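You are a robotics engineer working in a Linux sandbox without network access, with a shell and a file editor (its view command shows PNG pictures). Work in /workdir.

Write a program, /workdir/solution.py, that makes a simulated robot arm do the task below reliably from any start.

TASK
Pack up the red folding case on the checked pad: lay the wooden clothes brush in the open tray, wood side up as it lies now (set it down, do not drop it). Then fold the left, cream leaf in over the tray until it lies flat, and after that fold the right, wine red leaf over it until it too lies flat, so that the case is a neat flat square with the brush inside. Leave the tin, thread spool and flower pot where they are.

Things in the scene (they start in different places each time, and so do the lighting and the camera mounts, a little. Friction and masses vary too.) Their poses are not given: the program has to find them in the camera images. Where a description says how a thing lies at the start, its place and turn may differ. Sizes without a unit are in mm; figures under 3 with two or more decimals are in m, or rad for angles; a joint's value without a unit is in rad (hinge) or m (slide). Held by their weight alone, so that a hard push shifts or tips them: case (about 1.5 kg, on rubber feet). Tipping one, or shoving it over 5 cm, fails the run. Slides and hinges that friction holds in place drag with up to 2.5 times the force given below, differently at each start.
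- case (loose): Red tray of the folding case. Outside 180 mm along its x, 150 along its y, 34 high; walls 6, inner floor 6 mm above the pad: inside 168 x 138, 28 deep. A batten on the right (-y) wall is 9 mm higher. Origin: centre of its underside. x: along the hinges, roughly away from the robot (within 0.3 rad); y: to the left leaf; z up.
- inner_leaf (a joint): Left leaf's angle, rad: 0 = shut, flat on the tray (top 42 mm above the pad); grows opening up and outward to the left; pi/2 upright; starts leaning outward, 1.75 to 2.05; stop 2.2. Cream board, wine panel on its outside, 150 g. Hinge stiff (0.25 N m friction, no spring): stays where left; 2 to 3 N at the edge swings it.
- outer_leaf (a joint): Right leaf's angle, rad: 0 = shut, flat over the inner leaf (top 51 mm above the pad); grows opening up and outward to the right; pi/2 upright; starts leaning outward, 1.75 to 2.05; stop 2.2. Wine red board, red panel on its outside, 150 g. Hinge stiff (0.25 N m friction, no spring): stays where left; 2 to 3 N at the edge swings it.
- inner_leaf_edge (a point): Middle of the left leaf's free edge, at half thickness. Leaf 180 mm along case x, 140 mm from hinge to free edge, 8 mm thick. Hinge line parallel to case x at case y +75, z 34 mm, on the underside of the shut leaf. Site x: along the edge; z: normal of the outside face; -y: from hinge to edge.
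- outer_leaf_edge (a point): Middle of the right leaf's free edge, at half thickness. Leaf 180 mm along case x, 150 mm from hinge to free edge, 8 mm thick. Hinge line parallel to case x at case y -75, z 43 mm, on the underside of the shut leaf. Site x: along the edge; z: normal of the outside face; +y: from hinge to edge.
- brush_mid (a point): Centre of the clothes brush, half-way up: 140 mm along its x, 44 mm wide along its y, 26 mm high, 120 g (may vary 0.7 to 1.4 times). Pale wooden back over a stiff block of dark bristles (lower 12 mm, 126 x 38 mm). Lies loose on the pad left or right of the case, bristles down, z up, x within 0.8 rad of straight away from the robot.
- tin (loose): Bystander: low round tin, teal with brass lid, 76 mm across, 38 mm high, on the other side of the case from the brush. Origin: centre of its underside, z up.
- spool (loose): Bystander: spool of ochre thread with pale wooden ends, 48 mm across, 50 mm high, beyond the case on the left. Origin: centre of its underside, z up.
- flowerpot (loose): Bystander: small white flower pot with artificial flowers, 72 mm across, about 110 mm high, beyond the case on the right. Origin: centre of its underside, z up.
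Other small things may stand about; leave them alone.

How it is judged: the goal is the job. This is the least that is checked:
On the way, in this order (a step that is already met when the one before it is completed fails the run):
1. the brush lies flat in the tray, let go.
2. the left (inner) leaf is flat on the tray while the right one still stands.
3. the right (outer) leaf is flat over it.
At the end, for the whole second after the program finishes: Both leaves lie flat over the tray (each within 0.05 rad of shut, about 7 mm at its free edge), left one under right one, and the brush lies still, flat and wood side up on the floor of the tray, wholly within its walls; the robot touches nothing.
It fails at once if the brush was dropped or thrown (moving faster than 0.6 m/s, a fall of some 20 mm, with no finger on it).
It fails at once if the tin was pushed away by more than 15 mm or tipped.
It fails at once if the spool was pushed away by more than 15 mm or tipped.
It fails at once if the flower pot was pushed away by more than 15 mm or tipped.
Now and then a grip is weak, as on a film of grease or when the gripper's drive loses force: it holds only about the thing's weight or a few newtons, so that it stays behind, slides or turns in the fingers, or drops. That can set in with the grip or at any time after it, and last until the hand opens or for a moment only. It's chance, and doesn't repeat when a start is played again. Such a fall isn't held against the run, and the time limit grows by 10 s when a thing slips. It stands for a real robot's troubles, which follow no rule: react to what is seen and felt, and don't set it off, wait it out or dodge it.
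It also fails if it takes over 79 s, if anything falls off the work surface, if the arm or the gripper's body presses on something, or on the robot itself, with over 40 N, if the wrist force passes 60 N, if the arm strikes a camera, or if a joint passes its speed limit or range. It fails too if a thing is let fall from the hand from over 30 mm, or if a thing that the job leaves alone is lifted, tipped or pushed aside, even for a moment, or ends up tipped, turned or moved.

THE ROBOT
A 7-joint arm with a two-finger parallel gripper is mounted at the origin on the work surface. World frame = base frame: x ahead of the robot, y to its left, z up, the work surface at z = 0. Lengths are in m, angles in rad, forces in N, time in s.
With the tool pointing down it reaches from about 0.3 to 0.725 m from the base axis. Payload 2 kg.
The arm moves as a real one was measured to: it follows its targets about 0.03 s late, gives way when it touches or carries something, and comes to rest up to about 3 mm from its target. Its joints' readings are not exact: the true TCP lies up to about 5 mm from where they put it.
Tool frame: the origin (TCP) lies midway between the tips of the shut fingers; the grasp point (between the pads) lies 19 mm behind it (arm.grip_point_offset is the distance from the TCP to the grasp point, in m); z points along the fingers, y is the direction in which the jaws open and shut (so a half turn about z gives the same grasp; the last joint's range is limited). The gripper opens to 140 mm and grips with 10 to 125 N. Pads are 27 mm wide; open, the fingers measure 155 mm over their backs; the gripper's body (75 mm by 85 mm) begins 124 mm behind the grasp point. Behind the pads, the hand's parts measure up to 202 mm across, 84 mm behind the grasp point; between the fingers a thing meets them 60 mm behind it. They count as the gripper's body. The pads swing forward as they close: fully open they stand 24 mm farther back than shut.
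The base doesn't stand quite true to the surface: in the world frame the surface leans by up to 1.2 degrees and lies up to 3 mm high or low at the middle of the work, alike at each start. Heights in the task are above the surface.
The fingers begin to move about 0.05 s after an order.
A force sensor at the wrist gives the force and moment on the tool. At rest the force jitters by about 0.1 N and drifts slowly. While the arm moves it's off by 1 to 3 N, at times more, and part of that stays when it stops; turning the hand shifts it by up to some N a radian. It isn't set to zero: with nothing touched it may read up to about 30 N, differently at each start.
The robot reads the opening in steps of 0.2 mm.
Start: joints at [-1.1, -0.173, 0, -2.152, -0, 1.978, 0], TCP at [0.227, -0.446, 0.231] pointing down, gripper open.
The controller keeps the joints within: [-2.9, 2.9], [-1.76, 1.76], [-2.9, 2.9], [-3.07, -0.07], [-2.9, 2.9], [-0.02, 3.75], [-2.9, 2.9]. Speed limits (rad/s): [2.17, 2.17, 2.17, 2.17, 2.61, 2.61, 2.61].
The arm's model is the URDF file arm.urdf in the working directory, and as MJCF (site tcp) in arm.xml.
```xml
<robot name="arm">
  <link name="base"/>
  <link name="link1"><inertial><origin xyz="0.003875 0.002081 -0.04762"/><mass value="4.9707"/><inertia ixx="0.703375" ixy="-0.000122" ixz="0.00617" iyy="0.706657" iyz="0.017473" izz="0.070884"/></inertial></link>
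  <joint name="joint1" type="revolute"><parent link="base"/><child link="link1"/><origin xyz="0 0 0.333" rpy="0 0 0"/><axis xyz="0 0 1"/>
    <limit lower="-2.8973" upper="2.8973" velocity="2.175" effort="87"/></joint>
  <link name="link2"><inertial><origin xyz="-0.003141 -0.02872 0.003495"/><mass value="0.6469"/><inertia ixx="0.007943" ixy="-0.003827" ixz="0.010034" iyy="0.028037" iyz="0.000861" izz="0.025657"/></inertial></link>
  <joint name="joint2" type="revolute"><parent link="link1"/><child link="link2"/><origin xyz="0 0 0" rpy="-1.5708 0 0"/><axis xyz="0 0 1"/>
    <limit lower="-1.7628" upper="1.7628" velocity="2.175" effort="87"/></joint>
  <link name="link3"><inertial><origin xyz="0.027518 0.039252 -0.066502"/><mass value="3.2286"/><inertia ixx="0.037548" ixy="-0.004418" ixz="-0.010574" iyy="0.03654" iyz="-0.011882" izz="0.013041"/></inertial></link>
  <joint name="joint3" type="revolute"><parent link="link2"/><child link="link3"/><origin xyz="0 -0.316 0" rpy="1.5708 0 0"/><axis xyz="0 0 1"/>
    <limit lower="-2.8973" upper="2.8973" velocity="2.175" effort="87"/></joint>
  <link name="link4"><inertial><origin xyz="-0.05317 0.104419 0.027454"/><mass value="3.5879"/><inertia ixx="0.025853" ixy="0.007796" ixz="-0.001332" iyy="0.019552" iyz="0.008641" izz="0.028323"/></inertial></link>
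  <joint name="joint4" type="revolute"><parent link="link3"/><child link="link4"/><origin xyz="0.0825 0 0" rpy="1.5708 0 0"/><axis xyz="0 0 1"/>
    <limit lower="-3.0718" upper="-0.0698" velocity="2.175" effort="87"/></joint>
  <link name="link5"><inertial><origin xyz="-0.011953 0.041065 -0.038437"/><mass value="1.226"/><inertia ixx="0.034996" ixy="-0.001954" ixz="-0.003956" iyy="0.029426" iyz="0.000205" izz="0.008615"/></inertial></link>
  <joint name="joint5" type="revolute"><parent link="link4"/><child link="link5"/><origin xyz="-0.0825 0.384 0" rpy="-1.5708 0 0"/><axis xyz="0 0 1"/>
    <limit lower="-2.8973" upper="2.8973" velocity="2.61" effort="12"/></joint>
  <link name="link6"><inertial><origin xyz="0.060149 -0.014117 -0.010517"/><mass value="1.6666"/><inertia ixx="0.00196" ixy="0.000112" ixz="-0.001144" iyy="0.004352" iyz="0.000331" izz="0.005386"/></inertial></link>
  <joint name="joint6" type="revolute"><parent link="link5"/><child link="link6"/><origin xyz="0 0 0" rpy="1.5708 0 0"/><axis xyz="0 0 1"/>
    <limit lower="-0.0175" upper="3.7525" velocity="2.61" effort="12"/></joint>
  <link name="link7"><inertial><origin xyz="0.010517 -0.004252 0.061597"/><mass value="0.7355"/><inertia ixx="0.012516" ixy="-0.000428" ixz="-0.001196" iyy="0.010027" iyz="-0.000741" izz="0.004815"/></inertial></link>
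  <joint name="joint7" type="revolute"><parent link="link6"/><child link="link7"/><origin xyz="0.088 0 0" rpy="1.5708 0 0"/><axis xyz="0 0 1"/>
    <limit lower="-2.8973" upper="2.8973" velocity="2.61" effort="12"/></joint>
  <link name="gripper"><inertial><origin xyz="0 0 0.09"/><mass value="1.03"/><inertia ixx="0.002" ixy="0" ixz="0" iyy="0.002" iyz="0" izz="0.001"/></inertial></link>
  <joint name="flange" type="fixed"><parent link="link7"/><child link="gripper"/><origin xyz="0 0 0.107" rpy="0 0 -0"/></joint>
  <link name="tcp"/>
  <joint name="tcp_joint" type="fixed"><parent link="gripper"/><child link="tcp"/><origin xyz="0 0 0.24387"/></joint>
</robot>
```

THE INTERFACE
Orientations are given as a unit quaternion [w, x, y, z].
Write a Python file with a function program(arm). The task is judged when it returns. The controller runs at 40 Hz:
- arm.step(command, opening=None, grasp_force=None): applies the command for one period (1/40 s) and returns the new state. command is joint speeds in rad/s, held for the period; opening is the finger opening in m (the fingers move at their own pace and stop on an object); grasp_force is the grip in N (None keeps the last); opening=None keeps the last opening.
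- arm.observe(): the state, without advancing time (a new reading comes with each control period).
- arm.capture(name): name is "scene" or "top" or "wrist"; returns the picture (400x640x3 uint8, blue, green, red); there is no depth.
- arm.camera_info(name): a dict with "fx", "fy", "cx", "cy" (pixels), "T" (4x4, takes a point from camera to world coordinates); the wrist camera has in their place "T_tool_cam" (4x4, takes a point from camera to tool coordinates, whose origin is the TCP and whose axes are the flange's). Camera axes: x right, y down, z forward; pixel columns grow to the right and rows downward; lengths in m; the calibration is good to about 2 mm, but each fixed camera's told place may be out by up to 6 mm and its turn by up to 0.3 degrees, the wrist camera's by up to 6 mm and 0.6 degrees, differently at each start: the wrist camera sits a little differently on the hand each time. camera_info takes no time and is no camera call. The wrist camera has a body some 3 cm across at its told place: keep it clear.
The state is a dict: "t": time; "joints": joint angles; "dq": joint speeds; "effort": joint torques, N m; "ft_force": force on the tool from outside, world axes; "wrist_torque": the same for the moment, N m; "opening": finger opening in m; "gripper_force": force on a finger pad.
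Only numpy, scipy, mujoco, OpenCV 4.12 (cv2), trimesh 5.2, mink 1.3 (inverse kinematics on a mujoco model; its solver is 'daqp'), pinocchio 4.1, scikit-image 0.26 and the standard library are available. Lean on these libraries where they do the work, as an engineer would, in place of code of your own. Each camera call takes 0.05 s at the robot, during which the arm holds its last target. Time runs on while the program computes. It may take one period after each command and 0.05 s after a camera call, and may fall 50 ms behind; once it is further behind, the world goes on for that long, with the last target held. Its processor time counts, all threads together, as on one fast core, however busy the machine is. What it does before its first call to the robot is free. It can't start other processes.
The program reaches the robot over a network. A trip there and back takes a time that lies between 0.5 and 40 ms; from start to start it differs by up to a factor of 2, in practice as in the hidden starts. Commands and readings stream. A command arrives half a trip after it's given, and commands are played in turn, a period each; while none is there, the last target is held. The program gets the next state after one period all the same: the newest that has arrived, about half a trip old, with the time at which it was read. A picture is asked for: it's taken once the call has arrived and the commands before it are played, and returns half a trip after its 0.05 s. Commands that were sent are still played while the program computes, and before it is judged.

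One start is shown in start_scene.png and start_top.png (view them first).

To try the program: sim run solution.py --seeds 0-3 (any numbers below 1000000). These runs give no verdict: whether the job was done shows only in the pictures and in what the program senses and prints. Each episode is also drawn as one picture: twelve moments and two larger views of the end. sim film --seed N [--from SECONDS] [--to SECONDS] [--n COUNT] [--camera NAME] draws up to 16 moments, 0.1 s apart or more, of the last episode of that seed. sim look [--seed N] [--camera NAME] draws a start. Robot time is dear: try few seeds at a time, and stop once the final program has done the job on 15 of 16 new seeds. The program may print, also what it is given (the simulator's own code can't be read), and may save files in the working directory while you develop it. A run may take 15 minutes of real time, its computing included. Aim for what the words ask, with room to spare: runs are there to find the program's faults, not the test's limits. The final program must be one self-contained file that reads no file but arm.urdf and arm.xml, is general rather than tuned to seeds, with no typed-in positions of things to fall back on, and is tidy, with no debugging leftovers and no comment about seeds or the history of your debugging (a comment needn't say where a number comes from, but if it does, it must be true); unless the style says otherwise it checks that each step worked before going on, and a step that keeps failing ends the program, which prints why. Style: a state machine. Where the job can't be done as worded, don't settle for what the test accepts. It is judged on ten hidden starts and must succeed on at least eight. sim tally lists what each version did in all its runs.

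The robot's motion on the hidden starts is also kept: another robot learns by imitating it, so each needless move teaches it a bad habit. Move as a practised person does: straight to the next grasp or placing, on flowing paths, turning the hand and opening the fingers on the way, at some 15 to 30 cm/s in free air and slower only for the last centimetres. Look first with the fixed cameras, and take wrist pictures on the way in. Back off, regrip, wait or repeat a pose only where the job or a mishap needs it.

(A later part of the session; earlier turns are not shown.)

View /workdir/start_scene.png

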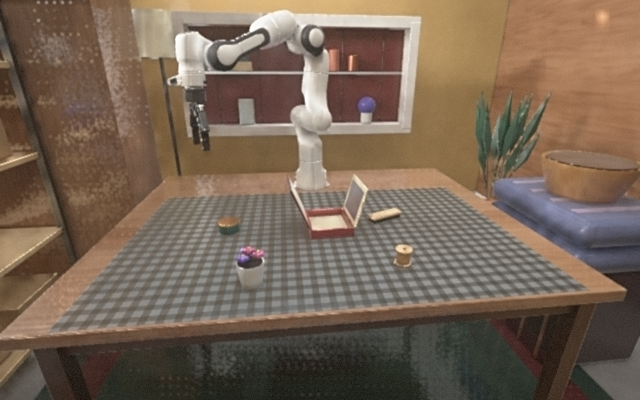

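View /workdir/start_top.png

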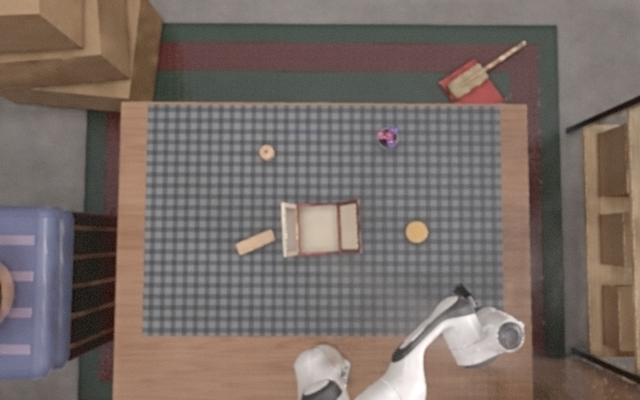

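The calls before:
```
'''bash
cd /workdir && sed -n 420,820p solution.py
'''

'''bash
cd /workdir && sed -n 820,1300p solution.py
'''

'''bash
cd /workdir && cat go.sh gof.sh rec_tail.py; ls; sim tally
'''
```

```text
            params[free] += 1.3 * np.linalg.solve(weighted @ J.T + np.diag(prior),
                                                  weighted @ error.ravel() - prior * (params - guess)[free])
    unexplained = [np.linalg.norm(e[clear], axis=1).sum() for e in (seen - drawing(blank), error)]
    return Fit(params, colours, (unexplained[0] - unexplained[1]) * shrink ** 2)


def mount_error(view, opening):
    """Where the wrist camera sits against its told place, from the outline of the open pads."""
    brightness = cv2.GaussianBlur(view.tint[..., 2], (0, 0), 0.8)
    gradient = np.dstack([cv2.Sobel(brightness, -1, *order) for order in ((1, 0), (0, 1))])
    points, normals = [], []
    for side in (-1, 1):
        near, far, back = (np.array([x, side * (opening / 2 + y), -0.026])
                           for x, y in ((-0.0125, 0), (0.0125, 0), (-0.0125, 0.006)))
        for a, b, count in ((near, far, 16), (near, back, 8),
                            (far, far - 0.025 * UP, 10), (back, back - 0.05 * UP, 12)):
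            points.append(np.linspace(a, b, count + 2)[1:-1])
            du, dv = view.project(b) - view.project(a)
            normals += [np.array([dv, -du]) / np.hypot(du, dv)] * count
    best = np.zeros(3)
    for span, count in ((0.008, 17), (0.001, 7)):
        shifts = best + list(product(np.linspace(-span, span, count), repeat=3))
        pixels = view.project(np.concatenate(points) - shifts[:, None]).astype(np.float32)
        edges = np.einsum("ijk,jk->ij", cv2.remap(gradient, pixels, None, cv2.INTER_LINEAR), normals)
        best = shifts[np.sqrt(abs(edges)).mean(1).argmax()]
    return best


# ---------------------------------------------------------------- motion

METRIC = np.array([1, 1, 1, 0.2, 0.3, 0.3, 0.2])    # path length per unit of each pose entry
JOINT_SPEEDS = 0.8 * np.array([2.17] * 4 + [2.61] * 3)


@dataclass
class Leg:
    """A straight move to a hand pose; the corner there is rounded over the given length."""
    pose: np.ndarray
    speed: float = FAST
    rounding: float = 0.02


def curve(start, legs, spacing):
    """Poses along the legs, about spacing apart, and the speed allowed at each."""
    corners = np.array([start] + [leg.pose for leg in legs])
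    sides = np.diff(corners, axis=0)
    lengths = np.linalg.norm(sides * METRIC, axis=1) + 1e-9
    roundings = np.array([0.0] + [leg.rounding for leg in legs[:-1]] + [0.0])
    # The shares of each side that go into the bends at its two ends.
    first, last = np.minimum(1, [roundings[:-1] / lengths, roundings[1:] / lengths])
    first, last = [first, last] / np.maximum(1, first + last)
    poses, speeds = [corners[:1]], [[legs[0].speed]]
    for k, leg in enumerate(legs):
        corner = corners[k + 1]
        before = corner - sides[k] * last[k]
        count = int(np.ceil(lengths[k] * (1 - first[k] - last[k]) / spacing - 1e-3))
        if count:
            poses.append(np.linspace(poses[-1][-1], before, count + 1)[1:])
            speeds.append([leg.speed] * count)
        if k + 1 < len(legs):
            after = corner + sides[k + 1] * first[k + 1]
            count = int((lengths[k] * last[k] + lengths[k + 1] * first[k + 1]) / spacing) + 1
            u = np.linspace(0, 1, count + 1)[1:, None]
            poses.append((1 - u) ** 2 * before + 2 * u * (1 - u) * corner + u ** 2 * after)
            speeds.append(np.where(u[:, 0] < 0.5, leg.speed, legs[k + 1].speed))
    return np.concatenate(poses), np.concatenate(speeds)


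def trajectory(start, legs, start_speed, end_speed):
    """One pose and speed per control period, slowed for bends, stops and a stretched elbow."""
    poses, speeds = curve(start, legs, 0.002)
    keep = np.r_[True, np.linalg.norm(np.diff(poses, axis=0) * METRIC, axis=1) > 1e-6]
    poses, speeds = poses[keep], speeds[keep]
    if len(poses) < 3:
        return [(legs[-1].pose, 0.0)]
    moves = np.diff(poses, axis=0) * METRIC
    ds = np.linalg.norm(moves, axis=1)
    bend = np.linalg.norm(np.diff(moves / ds[:, None], axis=0), axis=1) / np.maximum(ds[1:], ds[:-1])
    speeds[1:-1] = np.minimum(speeds[1:-1], np.sqrt(1.2 * ACCELERATION / (bend + 1e-6)))
    elbow = np.arccos(np.clip((wrist_distance(poses) ** 2 - 0.261) / 0.2566, -1, 0.95))
    speeds[1:] = np.minimum(speeds[1:], 1.3 * ds / (abs(np.diff(elbow)) + 1e-9))
    speeds[0], speeds[-1] = start_speed, end_speed
    for k in range(len(ds)):
        speeds[k + 1] = min(speeds[k + 1], np.sqrt(speeds[k] ** 2 + 2 * ACCELERATION * ds[k]))
    for k in reversed(range(len(ds))):
        braking = min(ACCELERATION, 0.15 + 4 * speeds[k + 1])     # eases off, or the arm overshoots
        speeds[k] = min(speeds[k], np.sqrt(speeds[k + 1] ** 2 + 2 * braking * ds[k]))
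    times = np.r_[0, np.cumsum(2 * ds / (speeds[1:] + speeds[:-1]))]
    ticks = np.linspace(0, times[-1], int(np.ceil(times[-1] / DT)) + 1)[1:]
    return zip(np.transpose([np.interp(ticks, times, entry) for entry in poses.T]),
               np.interp(ticks, times, speeds))


class Mishap(Exception):
    """A step did not go as planned."""


class Robot:
    """Streams smoothed hand poses to the arm, and keeps what it senses."""

    def __init__(self, arm):
        self.arm = arm
        model = mujoco.MjModel.from_xml_path("arm.xml")
        self.target, self.measured = mink.Configuration(model), mink.Configuration(model)
        self.tasks = [mink.FrameTask("tcp", "site", position_cost=1.0, orientation_cost=0.3),
                      mink.PostureTask(model, cost=[0, 0, 0.02, 0, 0, 0, 0])]
        self.tasks[1].set_target(np.zeros(7))
        self.limits = [mink.ConfigurationLimit(model, min_distance_from_limits=0.05)]
        self.state = arm.observe()
        self.target.update(self.state["joints"])
        self.recent = deque([np.r_[pose_of(self.hand()), self.state["opening"]]] * 5, 5)
        self.forces = deque([self.state["ft_force"]] * 40, 40)
        self.speed, self.grip_force = 0.0, GRIP_FORCE
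        self.mount = np.array(arm.camera_info("wrist")["T_tool_cam"])

    @property
    def pose(self):
        """The last hand pose asked for."""
        return self.recent[-1]

    def hand(self, joints=None):
        """The hand's frame according to the joint readings."""
        self.measured.update(self.state["joints"] if joints is None else joints)
        return self.measured.get_transform_frame_to_world("tcp", "site").as_matrix() @ FLIP

    def force(self, count=2):
        """Mean of the newest wrist force readings."""
        return np.mean(list(self.forces)[-count:], axis=0)

    def jolt(self):
        """How much harder the hand is pushed up than it was a moment ago."""
        return self.force()[2] - np.median([force[2] for force in list(self.forces)[-12:-2]])

    def step(self, pose):
        self.recent.append(pose)
        smooth = np.mean(self.recent, axis=0)
        self.tasks[0].set_target(mink.SE3.from_matrix(frame(*smooth[:6]) @ FLIP))
        before = self.target.q
        for _ in range(2):
            self.target.integrate_inplace(
                mink.solve_ik(self.target, self.tasks, DT, "daqp", 1e-5, limits=self.limits), DT)
        speeds = (self.target.q - before) / DT
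        periods = max(1, int(np.ceil(np.max(abs(speeds) / JOINT_SPEEDS))))
        for _ in range(periods):
            self.state = self.arm.step(speeds / periods, float(pose[6]), self.grip_force)
            self.forces.append(self.state["ft_force"])

    def follow(self, legs, end_speed=0.0, until=None):
        """Move along the legs; returns True if until() ended the move early."""
        calm = self.force(4)
        for pose, self.speed in trajectory(self.pose, legs, self.speed, end_speed):
            self.step(pose)
            if np.linalg.norm(self.force() - calm) > KNOCK_FORCE:
                self.halt()
                raise Mishap("the hand ran into something")
            if until and until():
                return True
        return False

    def halt(self):
        """Stop at once: for contacts at low speed."""
        self.recent.extend([np.r_[np.mean(self.recent, axis=0)[:6], self.pose[6]]] * 5)
        self.speed = 0.0

    def brake(self):
        """Come to rest smoothly along the present direction."""
        velocity = np.r_[(self.recent[-1] - self.recent[-2])[:6], 0]
        for share in np.linspace(1, 0, int(self.speed / (2 * ACCELERATION * DT)) + 2)[1:]:
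            self.step(self.pose + share * velocity)
        self.speed = 0.0

    def work_fingers(self, opening, done, periods=40):
        """Hold still and move the fingers until done(state); returns whether it came to that."""
        for _ in range(periods):
            self.step(np.r_[self.pose[:6], opening])
            if done(self.state):
                return True
        return False

    def fixed_view(self, name):
        info = self.arm.camera_info(name)
        return View(self.arm.capture(name), info, np.array(info["T"]))

    def wrist_view(self):
        """A wrist picture with the fingers masked out, and the hand's frame when it was taken."""
        image = self.arm.capture("wrist")
        earlier, self.state = self.state, self.arm.observe()
        hand = self.hand(0.5 * (earlier["joints"] + self.state["joints"]))
        view = View(image, self.arm.camera_info("wrist"), hand @ FLIP @ self.mount)
        return view.without(apply(hand @ FLIP, finger_faces(self.state["opening"])), 2), hand

    def calibrate_wrist_camera(self):
        view = View(self.arm.capture("wrist"), self.arm.camera_info("wrist"), self.mount)
        self.mount[:3, 3] += mount_error(view, self.state["opening"])


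# ---------------------------------------------------------------- planning

@dataclass
class Stance:
    """A hand pose among the things, and the direction in which the hand reaches and leaves it."""
    pose: np.ndarray
    way_up: np.ndarray

    def at_height(self, z, opening=None):
        pose = shifted(self.pose, self.way_up * max(z - self.pose[2], 0))
        return pose if opening is None else np.r_[pose[:6], opening]


class World:
    """What is known about the things, and the moves that follow from it."""

    def __init__(self, case, brush, bystanders):
        self.case, self.brush, self.bystanders = case, brush, bystanders
        self.brush_start = brush[:2].copy()

    def solids(self):
        return ([(leaf.frame(self.case), faces) for leaf, faces in zip(LEAVES, LEAF_FACES)]
                + [(frame(*self.case[:4]), rim) for rim in RIMS] + self.bystanders)

    def brush_in_case(self):
        return pose_of(np.linalg.inv(frame(*self.case[:4])) @ frame(*self.brush))

    def overhang(self):
        """How far the upright brush reaches beyond the inside of the tray's walls; negative if within."""
        x, y, _, yaw = self.brush_in_case()[:4]
        return np.max(abs(apply(frame(x, y, 0, yaw), BRUSH_POINTS)[:, :2]) - (0.084, 0.069))

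    def resting(self, brush):
        """The pose with the height and slope at which it must lie there: on the pad, floor or rim."""
        along = np.linspace(-0.062, 0.062, 63)
        spine = np.linalg.inv(frame(*self.case[:4])) @ frame(*brush[:4])
        x, y = abs(apply(spine, along[:, None] * (1, 0, 0)))[:, :2].T
        ground = np.select([(x < 0.084) & (y < 0.069), (x < 0.09) & (y < 0.075)], [TRAY_FLOOR, 0.034])
        height, slope = min(((ground - slope * along).max(), slope) for slope in np.arange(-10, 11) * 0.05)
        z = self.case[2] + height + attitude_of(brush).height / 2
        return np.r_[brush[:2], z, brush[3], -np.arctan(slope), brush[5]]

    def free_ground(self):
        """A place at easy reach, clear of everything, near where the brush first lay."""
        def distance(place):
            return np.linalg.norm(MAP - place, axis=2)

        score = np.minimum(distance(self.case[:2]), 0.44) - 0.3 * distance(self.brush_start)
        for T, _ in self.bystanders:
            score += 2 * np.minimum(distance(T[:2, 3]), 0.2)
        score[(abs(distance((0, 0)) - 0.5) > 0.02) | (MAP[..., 0] < 0.28)] = -np.inf
        return MAP.reshape(-1, 2)[score.argmax()]

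    def nearest_leaf(self):
        return INNER if self.brush_in_case()[1] > 0 else OUTER

    def outward(self, leaf):
        return frame(*self.case[:4])[:3, 1] * leaf.side

    def grasp(self, margin=MARGIN, rolls=(0, 0.06, 0.12), play=0.024):
        """The most upright grasp across the brush's middle that has room, or None.

        Beside a leaning leaf the hand tilts away from it, mainly about the axis of its jaws.
        play is how much wider than the brush the fingers open.
        """
        solids, brush, attitude = self.solids(), frame(*self.brush), attitude_of(self.brush)
        ahead = 1 if np.cos(self.brush[3]) >= 0 else -1     # the brush's ends are alike
        lying = frame(*self.brush[:5]) @ frame(yaw=np.pi * (ahead < 0))
        outward = self.outward(self.nearest_leaf())
        if abs(self.brush_in_case()[1]) < 0.075:    # between the leaves it has to make do with less room
            outward, margin = -outward, margin / 3
        away = -np.sign(outward @ lying[:3, 1])
        tilts = product(np.arange(-4, 5) * 0.12, rolls)
        for pitch, roll in sorted(tilts, key=lambda tilt: abs(tilt[0]) + 4.5 * tilt[1]):
            pitch -= ahead * self.brush[4]
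            depth = 0.013 - 0.011 * abs(pitch) - 0.025 * roll   # keeps the tips' corners off the ground
            hand = lying @ frame(z=attitude.tip_height + 0.013 - attitude.height / 2,
                                 pitch=pitch, roll=away * roll) @ frame(z=-depth)
            pose = np.r_[pose_of(hand), attitude.width + play]
            load = np.linalg.inv(hand) @ brush
            if clearance(solids, pose) < margin:
                continue
            for slope in (0.0, 0.25, 0.5):
                stance = Stance(pose, UP + slope * outward)
                column = [stance.at_height(pose[2] + rise) for rise in np.arange(0.02, 0.23, 0.02)]
                ends = [column[-1]]
                if attitude is UPRIGHT:
                    ends.append(self.placing(load, search=False).at_height(0.2))
                if (wrist_distance(ends).max() < REACH + 0.012 and clearance(solids, column) >= margin
                        and clearance(solids, column[1:], load) >= 0.7 * margin):
                    return stance
        return None

    def angle_for_grasp(self):
        """The widest angle of the leaf over the brush that leaves room for a grasp, or None."""
        leaf = self.nearest_leaf()
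        if abs(self.brush_in_case()[1]) < 0.12:
            return None
        for angle in np.arange(self.case[leaf.index] - 0.1, 1.42, -0.07):
            trial = World(self.case.copy(), self.brush, self.bystanders)
            trial.case[leaf.index] = angle
            if trial.grasp(MARGIN + 0.004):
                return angle
        return None

    def placing(self, load, search=True):
        """The hand that lays its load flat and lengthwise in the tray, as near the middle as has room."""
        def stance(y):
            hand = frame(*self.case[:4]) @ frame(0, y, TRAY_FLOOR + BRUSH_HEIGHT / 2) @ np.linalg.inv(load)
            return Stance(np.r_[pose_of(hand), GRIP_OPENING], UP)

        def room(y):
            column = [stance(y).at_height(z, RELEASE_OPENING) for z in (0.0, 0.05, 0.1)]
            return min(clearance(self.solids()[:2], column), 1.5 * MARGIN) - 0.1 * abs(y)

        if not search or room(0.0) >= 1.5 * MARGIN:
            return stance(0.0)
        return stance(max(np.arange(-4, 5) * 0.006, key=room))

    def setting_down(self, brush, load, yaws, present_yaw):
        """The hand that sets its load down in the given pose, at the handiest of the brush's yaws."""
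        bearing = np.arctan2(brush[1], brush[0])

        def hand(yaw):
            pose = np.r_[pose_of(frame(*brush[:3], yaw, *brush[4:]) @ np.linalg.inv(load)), GRIP_OPENING]
            pose[3] = bearing + (pose[3] - bearing + np.pi) % (2 * np.pi) - np.pi
            return pose

        def merit(pose):
            poses = [pose, shifted(pose, 0.1 * UP), shifted(pose, 0.07 * frame(*pose[:6])[:3, 2])]
            cramped = np.sum(np.maximum(0, abs(wrist_distance(poses) - 0.55) - 0.1))
            return (clearance(self.solids(), poses) - cramped - max(0, abs(pose[3] - bearing) - 2.0)
                    - 0.002 * abs(pose[3] - present_yaw))

        return max(map(hand, yaws), key=merit)

    def route(self, start, goal, load=None):
        """The shortest of a family of arches from one stance to another that has room."""
        solids = self.solids()
        free = start.at_height(min(start.pose[2] + 0.03, 0.075))    # straight out of any contact
        if np.linalg.norm(goal.pose[:2] - start.at_height(goal.pose[2])[:2]) < 0.025:
            return [Leg(goal.pose)]
        margin = min(1.5 * MARGIN, clearance(solids, [free, goal.pose], load) - 0.002)
        arches = []
        for height, rounding in product((0.12, 0.19, 0.21, 0.23, 0.25, 0.28), (0.2, 0.1, 0.05)):
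            legs = [Leg(start.at_height(height, goal.pose[6]), FAST, rounding),
                    Leg(goal.at_height(max(height, goal.pose[2] + 0.04)), FAST, rounding), Leg(goal.pose)]
            if height <= start.pose[2]:
                del legs[0]
            poses = curve(free, legs, 0.015)[0]
            length = np.linalg.norm(np.diff(poses[:, :3], axis=0), axis=1).sum()
            arches.append((length - 0.2 * rounding, legs, poses))
        best = (-1.0, None)
        for _, legs, poses in sorted(arches, key=lambda arch: arch[0]):
            room = clearance(solids, poses, load)
            best = max(best, (room, legs), key=lambda option: option[0])
            if room >= margin:
                break
        return ([Leg(free, FAST, 0.002)] if free[2] > start.pose[2] else []) + best[1]

    def stroke(self, leaf, end_angle, gap=0.018):
        """Hand poses that swing a leaf inward with the shut fingers, starting a gap away from it."""
        start_angle, overlap = self.case[leaf.index], 0.024
        # Vectors in the plane of the swing are (outward, up) from the hinge.
        up_fingers = np.array([np.sin(leaf.lean), np.cos(leaf.lean)])
        across_fingers = np.array([up_fingers[1], -up_fingers[0]])

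        def tip(angle):
            """The TCP while the fingers' side bears on the leaf's edge, or their tip on its face."""
            to_edge, normal = np.array([[-np.cos(angle), np.sin(angle)], [np.sin(angle), np.cos(angle)]])
            edge = leaf.length * to_edge + LEAF_THICKNESS * normal
            inward = edge - overlap * (up_fingers if angle > np.pi / 2 + leaf.lean else to_edge)
            heel = 2 * FINGER_THICKNESS * max(0.0, -across_fingers @ normal)    # the far corner may lead
            return inward + FINGER_THICKNESS * across_fingers + heel * normal

        lead_in = across_fingers if start_angle > 1.3 else np.array([0.0, 1.0])
        angles = np.linspace(start_angle, end_angle, int(abs(start_angle - end_angle) / 0.15) + 2)
        tips = [tip(start_angle) + gap * lead_in] + [tip(angle) for angle in angles[1:]]
        for pitch in -np.arange(0, 0.45, 0.04):     # lean towards the base if the leaf is far away
            lift = -FINGER_WIDTH / 2 * np.sin(pitch)
            poses = [np.r_[pose_of(frame(*self.case[:4]) @ frame(
                0.15 * pitch, leaf.side * (0.075 + out), leaf.hinge + up + lift,
                pitch=pitch, roll=-leaf.side * leaf.lean)), 0.0] for out, up in tips]
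            if wrist_distance(shifted(poses[0], 0.07 * UP))[0] < REACH:
                break
        return poses


# ---------------------------------------------------------------- the job

class Failure(Exception):
    """The job cannot be finished."""


class Job:
    """The state machine: each state does one step, checks it and returns the next state."""

    def __init__(self, arm):
        self.robot = Robot(arm)
        self.world = None
        self.surveyed = False   # whether case and brush are still only as the top camera saw them
        self.fallen = False     # whether the brush has been out of hand since, and may lie anyhow
        self.grasp = None       # stance at the brush
        self.load = None        # frame of the held brush in the hand's frame
        self.folding = None     # the leaf being folded
```

```text
        self.folding = None     # the leaf being folded
        self.way_up = UP        # how the hand gets out of where it is

    def run(self):
        visits, state = Counter(), self.survey
        while state:
            visits[state] += 1
            if visits[state] > ATTEMPTS:
                raise Failure(f"the step '{state.__name__}' keeps failing")
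            try:
                state = state()
            except Mishap as mishap:
                print(f"{self.robot.state['t']:.1f} s, {state.__name__}: {mishap}.")
                state = self.after_mishap()

    def after_mishap(self):
        if self.world is None:
            return self.survey
        if self.folding:
            return self.inspect_leaf
        if self.load is not None and not self.brush_lost() and attitude_of(self.world.brush) is UPRIGHT:
            return self.carry
        return self.find_brush

    def here(self):
        return Stance(self.robot.pose, self.way_up)

    def brush_lost(self):
        return self.robot.state["opening"] < attitude_of(self.world.brush).width - 0.011

    def look_from_above(self, x, y, opening):
        """A wrist view from high above a place given in the case's frame."""
        robot, case = self.robot, self.world.case
        pose = np.r_[apply(frame(*case[:4]), (x, y, OVERVIEW_HEIGHT)), case[3], 0, 0, opening]
        pose[:2] *= min(1, 0.71 / np.linalg.norm(pose[:2]))
        robot.follow(self.world.route(self.here(), Stance(pose, UP)))
        self.way_up = UP
        return robot.wrist_view()[0]

    def measure_case(self, view):
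        """Refine the case in a wrist view."""
        self.world.case = fit(view, case_faces, CASE_PAINT, self.world.case,
                              (0.01, 0.01, 0, 0.05, 0.08, 0.08), ((6, 4), (4, 3))).params

    def fit_brush(self, view, guess, height_slack=0.0):
        case = self.world.case
        return fit(view.without(leaf_faces(case), 12), brush_faces, UPRIGHT.paint, guess,
                   (0.03, 0.03, height_slack, 0.2, 0, 0), ((6, 4), (3, 3), (2, 3)), case)

    def fit_turned_brush(self, view, guess):
        """So little wood shows that its colour is assumed for the search, and checked afterwards."""
        paint, case = attitude_of(guess).paint, self.world.case
        known = {WOOD: (22, 36, 36), BRISTLE_SIDES: (2, 3, 16)}
        found = fit(view, brush_faces, paint, guess, (0.01, 0.01, 0, 0.1, 0, 0), ((3, 4), (2, 4)), case, known)
        return fit(view, brush_faces, paint, found.params, (1e-4, 1e-4, 0, 0, 0, 0), ((2, 3),), case)

    def measure_brush(self, view, height_slack=0.0):
        """Refine the upright brush in a wrist view."""
        brush = self.fit_brush(view, self.world.brush, height_slack)
        if not brush.shows_wood():
            raise Mishap("the brush is not where it was expected")
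        self.world.brush = brush.params

    def recognise_brush(self, view, place, radius):
        """Pose of a brush that lies in any attitude near the place, mostly in sight; or None."""
        world, fits = self.world, []
        for faces in [leaf_faces(world.case)] + [apply(*solid) for solid in world.bystanders]:
            view = view.without(faces, 3)
        region = IN_REACH & (np.linalg.norm(MAP - place, axis=2) < radius)
        for attitude in ATTITUDES:
            spotted = spot_brush(view, world.case, attitude, region)
            if spotted is None:
                continue
            if attitude is UPRIGHT:
                result = self.fit_brush(view, world.resting(spotted))
                fits += [result] * bool(result.shows_wood())
                continue
            guesses = [spotted]
            if attitude is ON_SIDE:     # the bristles may be on either side of the strip of wood
                guesses = [np.r_[apply(frame(*spotted[:3], yaw), (0, 0.006, 0)), yaw, spotted[4:]]
                           for yaw in (spotted[3], spotted[3] + np.pi)]
            results = [self.fit_turned_brush(view, world.resting(guess)) for guess in guesses]
            fits += [result for result in results if result.shows_wood(0.6) and result.shows_bristles(attitude)]
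        if not fits:
            return None
        brush = max(fits, key=lambda result: result.gain).params
        return world.resting(brush) if view.share_in_sight(apply(frame(*brush), BRUSH_POINTS)) > 0.55 else None

    def touch_down(self, goal):
        """Lower the held brush towards the goal until it bears on the ground."""
        robot = self.robot
        free = robot.force(30)[2]

        def height():
            return robot.hand()[2, 3] - goal[2]

        def stop():
            pressed = robot.force()[2] - free
            return (self.brush_lost() or pressed > 15.0
                    or height() < 0.008 and (robot.jolt() > 4.0 or pressed > 8.0))

        legs = [Leg(shifted(goal, 0.006 * UP), FAST, 0.002), Leg(shifted(goal, -0.018 * UP), TOUCH)]
        if robot.pose[2] > goal[2] + 0.07:
            legs.insert(0, Leg(shifted(goal, 0.05 * UP)))
        stopped = robot.follow(legs, until=stop)
        if self.brush_lost():
            robot.brake()
            raise Mishap("the brush slipped from the fingers")
        robot.halt()
        if not stopped or height() > 0.008:
            raise Mishap("the brush did not come to rest where it should")

    def convey(self, goal, end_speed=LOOK):
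        """Carry the held brush to a hand pose."""
        robot = self.robot
        if robot.follow(self.world.route(self.here(), Stance(goal, UP), self.load), end_speed, self.brush_lost):
            robot.brake()
            raise Mishap("the brush slipped from the fingers")
        self.way_up = UP

    def close_fingers(self, force=GRIP_FORCE):
        width, self.robot.grip_force = attitude_of(self.world.brush).width, force
        firm = self.robot.work_fingers(GRIP_OPENING, lambda state: state["opening"] < width + 0.012
                                       and state["gripper_force"] > force / 2, 20)
        if not firm or self.brush_lost():
            raise Mishap("the fingers did not get a firm hold of the brush")

    def open_fingers(self, opening):
        self.robot.work_fingers(opening, lambda state: state["opening"] > opening - 0.008)

    # ---- states

    def survey(self):
        """Find the things with the top camera."""
        view = self.robot.fixed_view("top")
        case = spot_case(view)
        if case is None:
            raise Mishap("the case is not in sight")
        case = fit(view, case_faces, CASE_PAINT, case, (0.02, 0.02, 0, 0.1, 0.2, 0.2), ((2, 3), (1, 2))).params
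        # A brush that peeps out from under a leaf can pass for part of it, so try the leaves upright too.
        brush = spot_brush(view, case)
        if brush is None:
            case[4:] = 1.8
            brush = spot_brush(view, case)
        if brush is None:
            raise Mishap("the brush is not in sight")
        both = fit(view, lambda p: np.concatenate([brush_faces(p[:6]), case_faces(p[6:])]),
                   [10 + n for n in UPRIGHT.paint] + CASE_PAINT, np.r_[brush, case],
                   (0.02, 0.02, 0, 0.2, 0, 0) + (0.02, 0.02, 0, 0.1, 0.2, 0.2), ((1, 6),)).params
        brush, case = both[:6], both[6:]
        bystanders = spot_bystanders(view.without(np.concatenate([brush_faces(brush), case_faces(case)]), 3))
        self.world, self.surveyed = World(case, brush, bystanders), True
        self.robot.calibrate_wrist_camera()
        return self.approach

    def approach(self):
        """Go to above the brush, and measure it with the wrist camera."""
        robot, world = self.robot, self.world
        grasp = world.grasp()
        if grasp is None:
            if world.angle_for_grasp():
                return self.raise_leaf
            grasp = world.grasp(MARGIN / 2, rolls=np.arange(6) * 0.06, play=0.014)
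        if grasp is None:
            raise Failure("there is no room to grasp the brush")
        above = Stance(grasp.at_height(LOOK_HEIGHT), grasp.way_up)
        robot.follow(world.route(self.here(), above), LOOK)
        self.way_up = grasp.way_up
        view, _ = robot.wrist_view()
        expected, surveyed, self.surveyed = world.brush, self.surveyed, False
        if self.fallen:
            seen = self.recognise_brush(view, expected[:2], 0.08)
            if seen is None:
                raise Mishap("the brush is not where it was expected")
            world.brush = seen
            change = np.linalg.inv(frame(*expected)) @ frame(*seen)
            if np.linalg.norm(change[:3, 3]) > 0.02 or np.trace(change[:3, :3]) < 2.95:
                return self.approach    # from above it turns out to lie otherwise
        else:
            self.measure_brush(view, 0.01)
            # Height is judged from apparent size only, so it is weighed against what was expected.
            world.brush[2] = expected[2] + np.clip(0.8 * (world.brush[2] - expected[2]), -0.003, 0.007)
        correction = frame(*world.brush) @ np.linalg.inv(frame(*expected))
        if surveyed:    # what the top camera got wrong about the brush, it got wrong about the case too
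            world.case[:4] = pose_of(correction @ frame(*world.case[:4]))[:4]
        self.grasp = Stance(np.r_[pose_of(correction @ frame(*grasp.pose[:6])), grasp.pose[6]], grasp.way_up)
        return self.pick

    def raise_leaf(self):
        """Push a leaf that leans over the brush towards upright, to make room for the hand."""
        robot, world = self.robot, self.world
        leaf, angle = world.nearest_leaf(), world.angle_for_grasp()
        stroke, outward = world.stroke(leaf, angle, 0.028), world.outward(leaf)
        legs = world.route(self.here(), Stance(stroke[0], UP + np.tan(leaf.lean) * outward))
        self.way_up = UP
        robot.follow(legs + [Leg(pose, FOLD) for pose in stroke[1:]])
        robot.follow([Leg(shifted(stroke[-1], 0.04 * outward + 0.01 * UP))], LOOK)
        world.case[leaf.index] = angle
        return self.approach

    def pick(self):
        """Go down round the brush and close on it."""
        robot, grasp = self.robot, self.grasp
        over = shifted(grasp.pose, 0.022 * UP)
        legs = [Leg(shifted(over, 0.03 * grasp.way_up)), Leg(over), Leg(grasp.pose, NEAR)]
        if robot.follow(legs, until=lambda: robot.jolt() > 8.0):
            robot.halt()
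            if robot.hand()[2, 3] - grasp.pose[2] > 0.010:
                raise Mishap("the fingers came down on something")
            robot.follow([Leg(shifted(robot.pose, 0.007 * UP), NEAR)])      # off the ground again
        self.close_fingers()
        self.load = np.linalg.inv(frame(*robot.pose[:6])) @ frame(*self.world.brush)
        attitude = attitude_of(self.world.brush)
        if attitude is not UPRIGHT:
            return self.roll_upright if attitude is ON_SIDE else self.turn_end_over_end
        x, _, z, _, pitch, roll = pose_of(self.load)
        self.load = frame(x, 0, z, 0, pitch, roll / 2)      # the pads centre it, and may square it
        return self.carry

    def carry(self):
        """Take the brush to above the tray; measure the tray, and how the brush sits in the hand."""
        robot, world = self.robot, self.world
        self.convey(world.placing(self.load).at_height(LOOK_HEIGHT))
        view, hand = robot.wrist_view()

        def held_faces(pose):
            return apply(hand, brush_faces(pose))

        gripped = pose_of(self.load)
        held = fit(view, held_faces, UPRIGHT.paint, gripped,
                   (0.02, 0.003, 0.01, 0, 0.3, 0), ((10, 6), (6, 4), (4, 3)), world.case)
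        self.measure_case(view.without(held_faces(held.params), 6))
        # Depth and slope are seen only roughly, so they replace the gripped ones only after a clear slip.
        x, _, z, _, pitch, _ = held.params
        if held.shows_wood() and abs(pitch - gripped[4]) > 0.15:
            gripped[[0, 2, 4]] = x, z, np.clip(pitch, -0.55, 0.55)  # the floor presses out the rest
        elif held.shows_wood():
            gripped[[0, 2]] = x, min(gripped[2], z + 0.004)
        self.load = frame(*gripped)
        return self.place

    def place(self):
        """Lower the brush until it bears on the tray's floor, let go, and see that it lies well."""
        robot, world = self.robot, self.world
        self.touch_down(world.placing(self.load).pose)
        self.open_fingers(RELEASE_OPENING)
        view, hand = robot.wrist_view()
        world.brush, self.load = world.resting(np.r_[pose_of(hand @ self.load)[:4], 0, 0]), None
        self.measure_brush(view)
        if world.overhang() > 0:
            raise Mishap("the brush does not lie within the tray")
        return self.fold_left

    def find_brush(self):
        """After a mishap: let go, rise, and see where and how the brush lies now."""
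        robot, world = self.robot, self.world
        self.load, self.surveyed, self.fallen = None, False, True
        place = robot.pose[:3]
        x, y, _ = apply(np.linalg.inv(frame(*world.case[:4])), place)
        self.open_fingers(RELEASE_OPENING)
        robot.follow([Leg(self.here().at_height(max(LOOK_HEIGHT, place[2] + 0.01)))])
        # If the fingers or a leaf hide it, look from above the tray and from beside the case.
        for viewpoint in (None, (x + 0.05, y), (0.03, 0), (x + 0.05, np.copysign(max(abs(y), 0.24), y))):
            view = self.look_from_above(*viewpoint, 0.12) if viewpoint else robot.wrist_view()[0]
            if np.linalg.norm(robot.pose[:2] - world.case[:2]) < 0.08:
                self.measure_case(view)
            brush = self.recognise_brush(view, place[:2], 0.25)
            if brush is not None:
                break
        else:
            raise Failure("the brush is nowhere to be seen")
        world.brush = brush
        # Right against a wall it is left alone only if the fingers could not get round it anyway.
        if attitude_of(brush) is UPRIGHT and world.overhang() < (0.004 if world.grasp() is None else -0.002):
            return self.fold_left
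        return self.approach

    def roll_upright(self):
        """Set a brush that lay on its side down on free ground, rolled so far that it sinks upright."""
        robot, world = self.robot, self.world
        tipped = np.r_[world.free_ground(), world.case[2] + 0.0215, 0, 0, 0.6]
        goal = world.setting_down(tipped, self.load, np.arange(0, 2 * np.pi, 0.25), robot.pose[3])
        self.convey(shifted(goal, 0.06 * UP))
        self.touch_down(goal)
        self.open_fingers(ON_SIDE.width + 0.012)
        return self.back_out(tipped[:2])

    def turn_end_over_end(self):
        """Turn a brush that lay bristles up.

        It is laid on free ground and gripped again near one end, with the hand leaning far over.
        Half a turn of the wrist then stands it just past upright, and with its lower end on the
        ground it swings down between the lightly closed fingers.
        """
        robot, world = self.robot, self.world
        lean, place = 0.92, world.free_ground()
        bearing = np.arctan2(place[1], place[0])
        lying = np.r_[place, world.case[2] + BRUSH_HEIGHT / 2, 0, 0, np.pi]
        goal = world.setting_down(lying, self.load, bearing + np.array([-0.5, 0.5]) * np.pi, robot.pose[3])
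        self.convey(shifted(goal, 0.06 * UP))
        self.touch_down(goal)
        self.open_fingers(RELEASE_OPENING)

        brush = robot.hand() @ self.load
        yaw = robot.pose[3]
        ahead = np.array([np.cos(yaw), np.sin(yaw), 0])
        sense = np.sign(ahead[:2] @ (place - world.case[:2]))       # the hand leans away from the case
        steep = np.r_[brush[:3, 3] + 0.018 * sense * ahead + 0.003 * UP, yaw, sense * lean, 0, RELEASE_OPENING]
        robot.follow([Leg(shifted((robot.pose + steep) / 2, 0.008 * UP), FOLD, 0.1), Leg(steep, FOLD)])
        self.close_fingers(force=16.0)

        raised = shifted(robot.pose, 0.12 * UP - 0.06 * sense * ahead)
        spun = [np.r_[pose_of(frame(*raised[:6]) @ frame(yaw=angle)), GRIP_OPENING]
                for angle in np.sign(bearing - yaw) * np.linspace(0, np.pi, 9)]
        for pose, turned in zip(spun, np.unwrap([yaw] + [pose[3] for pose in spun])[1:]):
            pose[3] = turned
        legs = [Leg(shifted(robot.pose, 0.03 * UP))] + [Leg(pose, FAST, 0.1) for pose in spun]
        if robot.follow(legs, until=self.brush_lost):
            robot.brake()
            raise Mishap("the brush slipped from the fingers")

        slopes, ground = np.linspace(np.pi - 2 * lean, 0.15, 10), brush[2, 3] - BRUSH_HEIGHT / 2
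        self.touch_down(np.r_[robot.pose[:2], ground + 0.096, robot.pose[3:]])
        length = (robot.hand()[2, 3] - ground) / np.sin(slopes[0])      # from the tips to the lower end

        def swung(slope):
            """The hand's offset from the brush's lower end; the last of the way it rests on its bristles."""
            height = max(length * np.sin(slope), (length - 0.007) * np.sin(slope) + 0.013 * np.cos(slope))
            return length * np.cos(slope) * sense * ahead + height * UP

        foot = shifted(robot.pose, -swung(slopes[0]))
        robot.follow([Leg(shifted(foot, swung(slope)), NEAR) for slope in slopes[1:]], TOUCH)
        robot.follow([Leg(shifted(robot.pose, -0.025 * UP), TOUCH)], until=lambda: robot.jolt() > 5.0)
        robot.halt()
        self.open_fingers(RELEASE_OPENING)
        return self.back_out(robot.pose[:2])

    def back_out(self, place):
        """Draw the fingers away along their length, and come upright above the place."""
        robot = self.robot
        back = shifted(robot.pose, 0.05 * frame(*robot.pose[:6])[:3, 2])
        yaw = (robot.pose[3] + np.pi / 2) % np.pi - np.pi / 2
        robot.follow([Leg(back, NEAR), Leg(shifted(back, 0.04 * UP), FAST, 0.04),
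                      Leg(np.r_[place, LOOK_HEIGHT + 0.02, yaw, 0, 0, RELEASE_OPENING])])
        return self.find_brush

    def fold(self, leaf):
        """Swing a leaf down until it stops, and check that it stopped lying flat."""
        robot, world = self.robot, self.world
        self.folding = leaf
        stroke, flat = world.stroke(leaf, 0.07), world.stroke(leaf, 0.0)[-1]
        way_up = UP + np.tan(leaf.lean) * world.outward(leaf)
        legs = world.route(self.here(), Stance(stroke[0], way_up))
        legs += [Leg(pose, FOLD) for pose in stroke[1:]] + [Leg(shifted(flat, -0.012 * UP), TOUCH)]
        self.way_up = way_up

        def height():
            return robot.hand()[2, 3] - flat[2]

        def bears():
            sinking = robot.pose[2] < robot.recent[0][2]
            return sinking and height() < 0.03 and robot.force()[2] - robot.force(40)[2] > 7.0

        stopped = robot.follow(legs, until=bears)
        robot.halt()
        if not stopped or abs(height()) > 0.008:
            raise Mishap(f"the {leaf.name} leaf did not stop lying flat")
        world.case[leaf.index] = 0.0

    def fold_left(self):
        self.fold(INNER)
        return self.fold_right

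    def fold_right(self):
        self.fold(OUTER)
        return self.withdraw

    def inspect_leaf(self):
        """After a mishap: rise, and see at what angle the leaf being folded stands now."""
        world, leaf = self.world, self.folding
        view = self.look_from_above(0.03, 0, 0.0)

        def fit_from(angle):
            guess = world.case.copy()
            guess[leaf.index] = angle
            return fit(view, case_faces, CASE_PAINT, guess, (0.01, 0.01, 0, 0.05, 0.15, 0.15), ((8, 5), (4, 4)))

        best = max(map(fit_from, np.arange(0.1, 2.2, 0.25)), key=lambda result: result.gain)
        world.case = best.params
        world.case[leaf.index] = max(world.case[leaf.index], 0.2)
        return self.fold_left if leaf is INNER else self.fold_right

    def withdraw(self):
        """Lift the hand clear, and see that the right leaf's red panel covers the case."""
        robot = self.robot
        robot.follow([Leg(self.here().at_height(robot.pose[2] + 0.07))])
        view, _ = robot.wrist_view()
        shut = fit(view, case_faces, CASE_PAINT, self.world.case, (0.01, 0.01, 0, 0.05, 0, 0), ((8, 3),))
        red, yellow, _ = shut.colours[LID_PANEL]
        if red < max(25.0, yellow):
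            raise Mishap("the case does not look shut")
        return None


def program(arm):
    try:
        Job(arm).run()
        print("The brush is packed and the case is shut.")
    except Failure as reason:
        print(f"Stopped: {reason}.")
```

```text
cat solution.py rec_tail.py > run.py; sim run run.py --seeds $1 | tee last.txt | grep -v "drawn\|printed:"
H=$(grep " rec " last.txt | awk '{print $2}' | paste -sd,); echo $H > last_h; python show.py $H > show.txt; python plot.py $H
(cat solution.py rec_tail.py; sed "s/%s/$2/" fault_tail.py) > runf.py; sim run runf.py --seeds $1 | tee last.txt | grep -v "drawn\|printed:"
H=$(grep " rec " last.txt | awk '{print $2}' | paste -sd,); echo $H > last_h; python show.py $H > show.txt; python plot.py $H


# ---- development recorder
import pickle, hashlib, time, traceback
_program, _fit = program, fit
REC = dict(steps=[], pics=[], fits=[], slow=[])
def fit(view, faces_of, *a, **k):
    t=time.process_time(); r=_fit(view, faces_of, *a, **k)
    REC['fits'].append(dict(pic=len(REC['pics'])-1,T=view.T,faces=faces_of(r.params),guess=np.array(a[1]),p=r.params.copy(),col=r.colours[:9].copy(),dt=time.process_time()-t,clear=view.clear>.5)); return r
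class Rec:
    def __init__(s,arm): s.a=arm
    def __getattr__(s,n): return getattr(s.a,n)
    def step(s,c,o=None,f=None):
        st=s.a.step(c,o,f); REC['steps'].append((np.array(c),o,st)); return st
    def capture(s,n):
        b=s.a.observe(); im=s.a.capture(n); REC['pics'].append(dict(name=n,im=im,info=s.a.camera_info(n),before=b,after=s.a.observe())); return im
def program(arm):
    try: _program(Rec(arm))
    except Exception: traceback.print_exc(file=__import__('sys').stdout)
    finally:
        h=hashlib.md5(REC['pics'][0]['im'].tobytes()).hexdigest()[:6]
        pickle.dump(REC,open(f'data/r_{h}.pkl','wb')); print('rec',h)

def _trace(name):
    f=getattr(Job,name)
    def g(self,*a):
        t0=self.robot.state['t']
        try: return f(self,*a)
        finally:
            w=self.world;z=self.robot.hand()[2,3];note=''
            if name=='approach' and self.grasp: note=f'tilt {self.grasp.pose[4:6].round(2)} z {w.brush[2]*1e3-13:.1f}'
            if name=='carry' and self.load is not None: note=f'load {pose_of(self.load).round(3)}'
            if name=='place': note=f'in case {w.brush_in_case().round(3)} overhang {w.overhang():.3f} touch {(z-REC.get("goal",0))*1e3:.1f}'
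            if name=='find_brush': note=f'in case {w.brush_in_case().round(3)}'
            if name in('roll_upright','turn_end_over_end','raise_leaf','inspect_leaf'): note=str(w.case[4:].round(2))
            if name.startswith('fold_'): note=f'seat {(z-w.stroke(self.folding,0.)[-1][2])*1e3:.1f} pitch {self.robot.pose[4]:.2f}'
            if name=='carry' and self.load is not None: REC['goal']=w.placing(self.load).pose[2]
            REC.setdefault('log',[]).append((name,t0,note))
            if note: print(f'  {t0:.1f} {name} {note}')
            if name=='withdraw': self.robot.fixed_view('scene')
    g.__name__=name; setattr(Job,name,g)
np.set_printoptions(suppress=True)
for _n in 'survey approach raise_leaf pick carry place find_brush fold_left fold_right inspect_leaf withdraw roll_upright turn_end_over_end'.split(): _trace(_n)
an.py
arm.urdf
arm.xml
data
dev.py
drop.py
drops.npy
fault_tail.py
go.sh
gof.sh
keep
last.txt
last_h
looks
mont.py
mont2.py
ms.png
mt.png
mw.png
p.png
pics
plot.py
pretend_tail.py
probe.py
probe2.py
rec_tail.py
run.py
runf.py
show.py
show.txt
solution.py
start_scene.png
start_top.png
starts.npy
starts_old.npy
t1.py
t10.py
t11.py
t2.py
t3.py
t4.py
t5.py
t6.py
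t7.py
t8.py
t9.py
v1.py
vis.py
w.png
w2.png
w3.png
z.png
version 1, probe.py: 12 runs, on seeds 0-11; peak wrist force 0 N, highest fall 0 mm, largest shift of a thing to be left alone 0 mm
version 2, probe2.py: 3 runs, on seeds 1-3; peak wrist force 5 N, highest fall 0 mm, largest shift of a thing to be left alone 0 mm
version 3, run.py: 2 runs, on seeds 0-1; peak wrist force 18 N, highest fall 0 mm, largest shift of a thing to be left alone 0 mm
version 4, run.py: 2 runs, on seeds 0-1; peak wrist force 13 N, highest fall 0 mm, largest shift of a thing to be left alone 0 mm
version 5, run.py: 4 runs, on seeds 10,122,174,214; peak wrist force 16 N, highest fall 0 mm, largest shift of a thing to be left alone 0 mm
version 6, runf.py: 2 runs, on seeds 11,239; peak wrist force 11 N, highest fall 0 mm, largest shift of a thing to be left alone 0 mm
version 7, runf.py: 3 runs, on seeds 128,156,260; peak wrist force 6 N, highest fall 153 mm, largest shift of a thing to be left alone 0 mm
version 8, runf.py: 1 runs, on seeds 2; peak wrist force 16 N, highest fall 20 mm, largest shift of a thing to be left alone 0 mm
version 9, runf.py: 1 runs, on seeds 3; peak wrist force 18 N, highest fall 10 mm, largest shift of a thing to be left alone 0 mm
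version 10, runf.py: 1 runs, on seeds 3; peak wrist force 16 N, highest fall 10 mm, largest shift of a thing to be left alone 0 mm
The program as it stands hasn't run.
```

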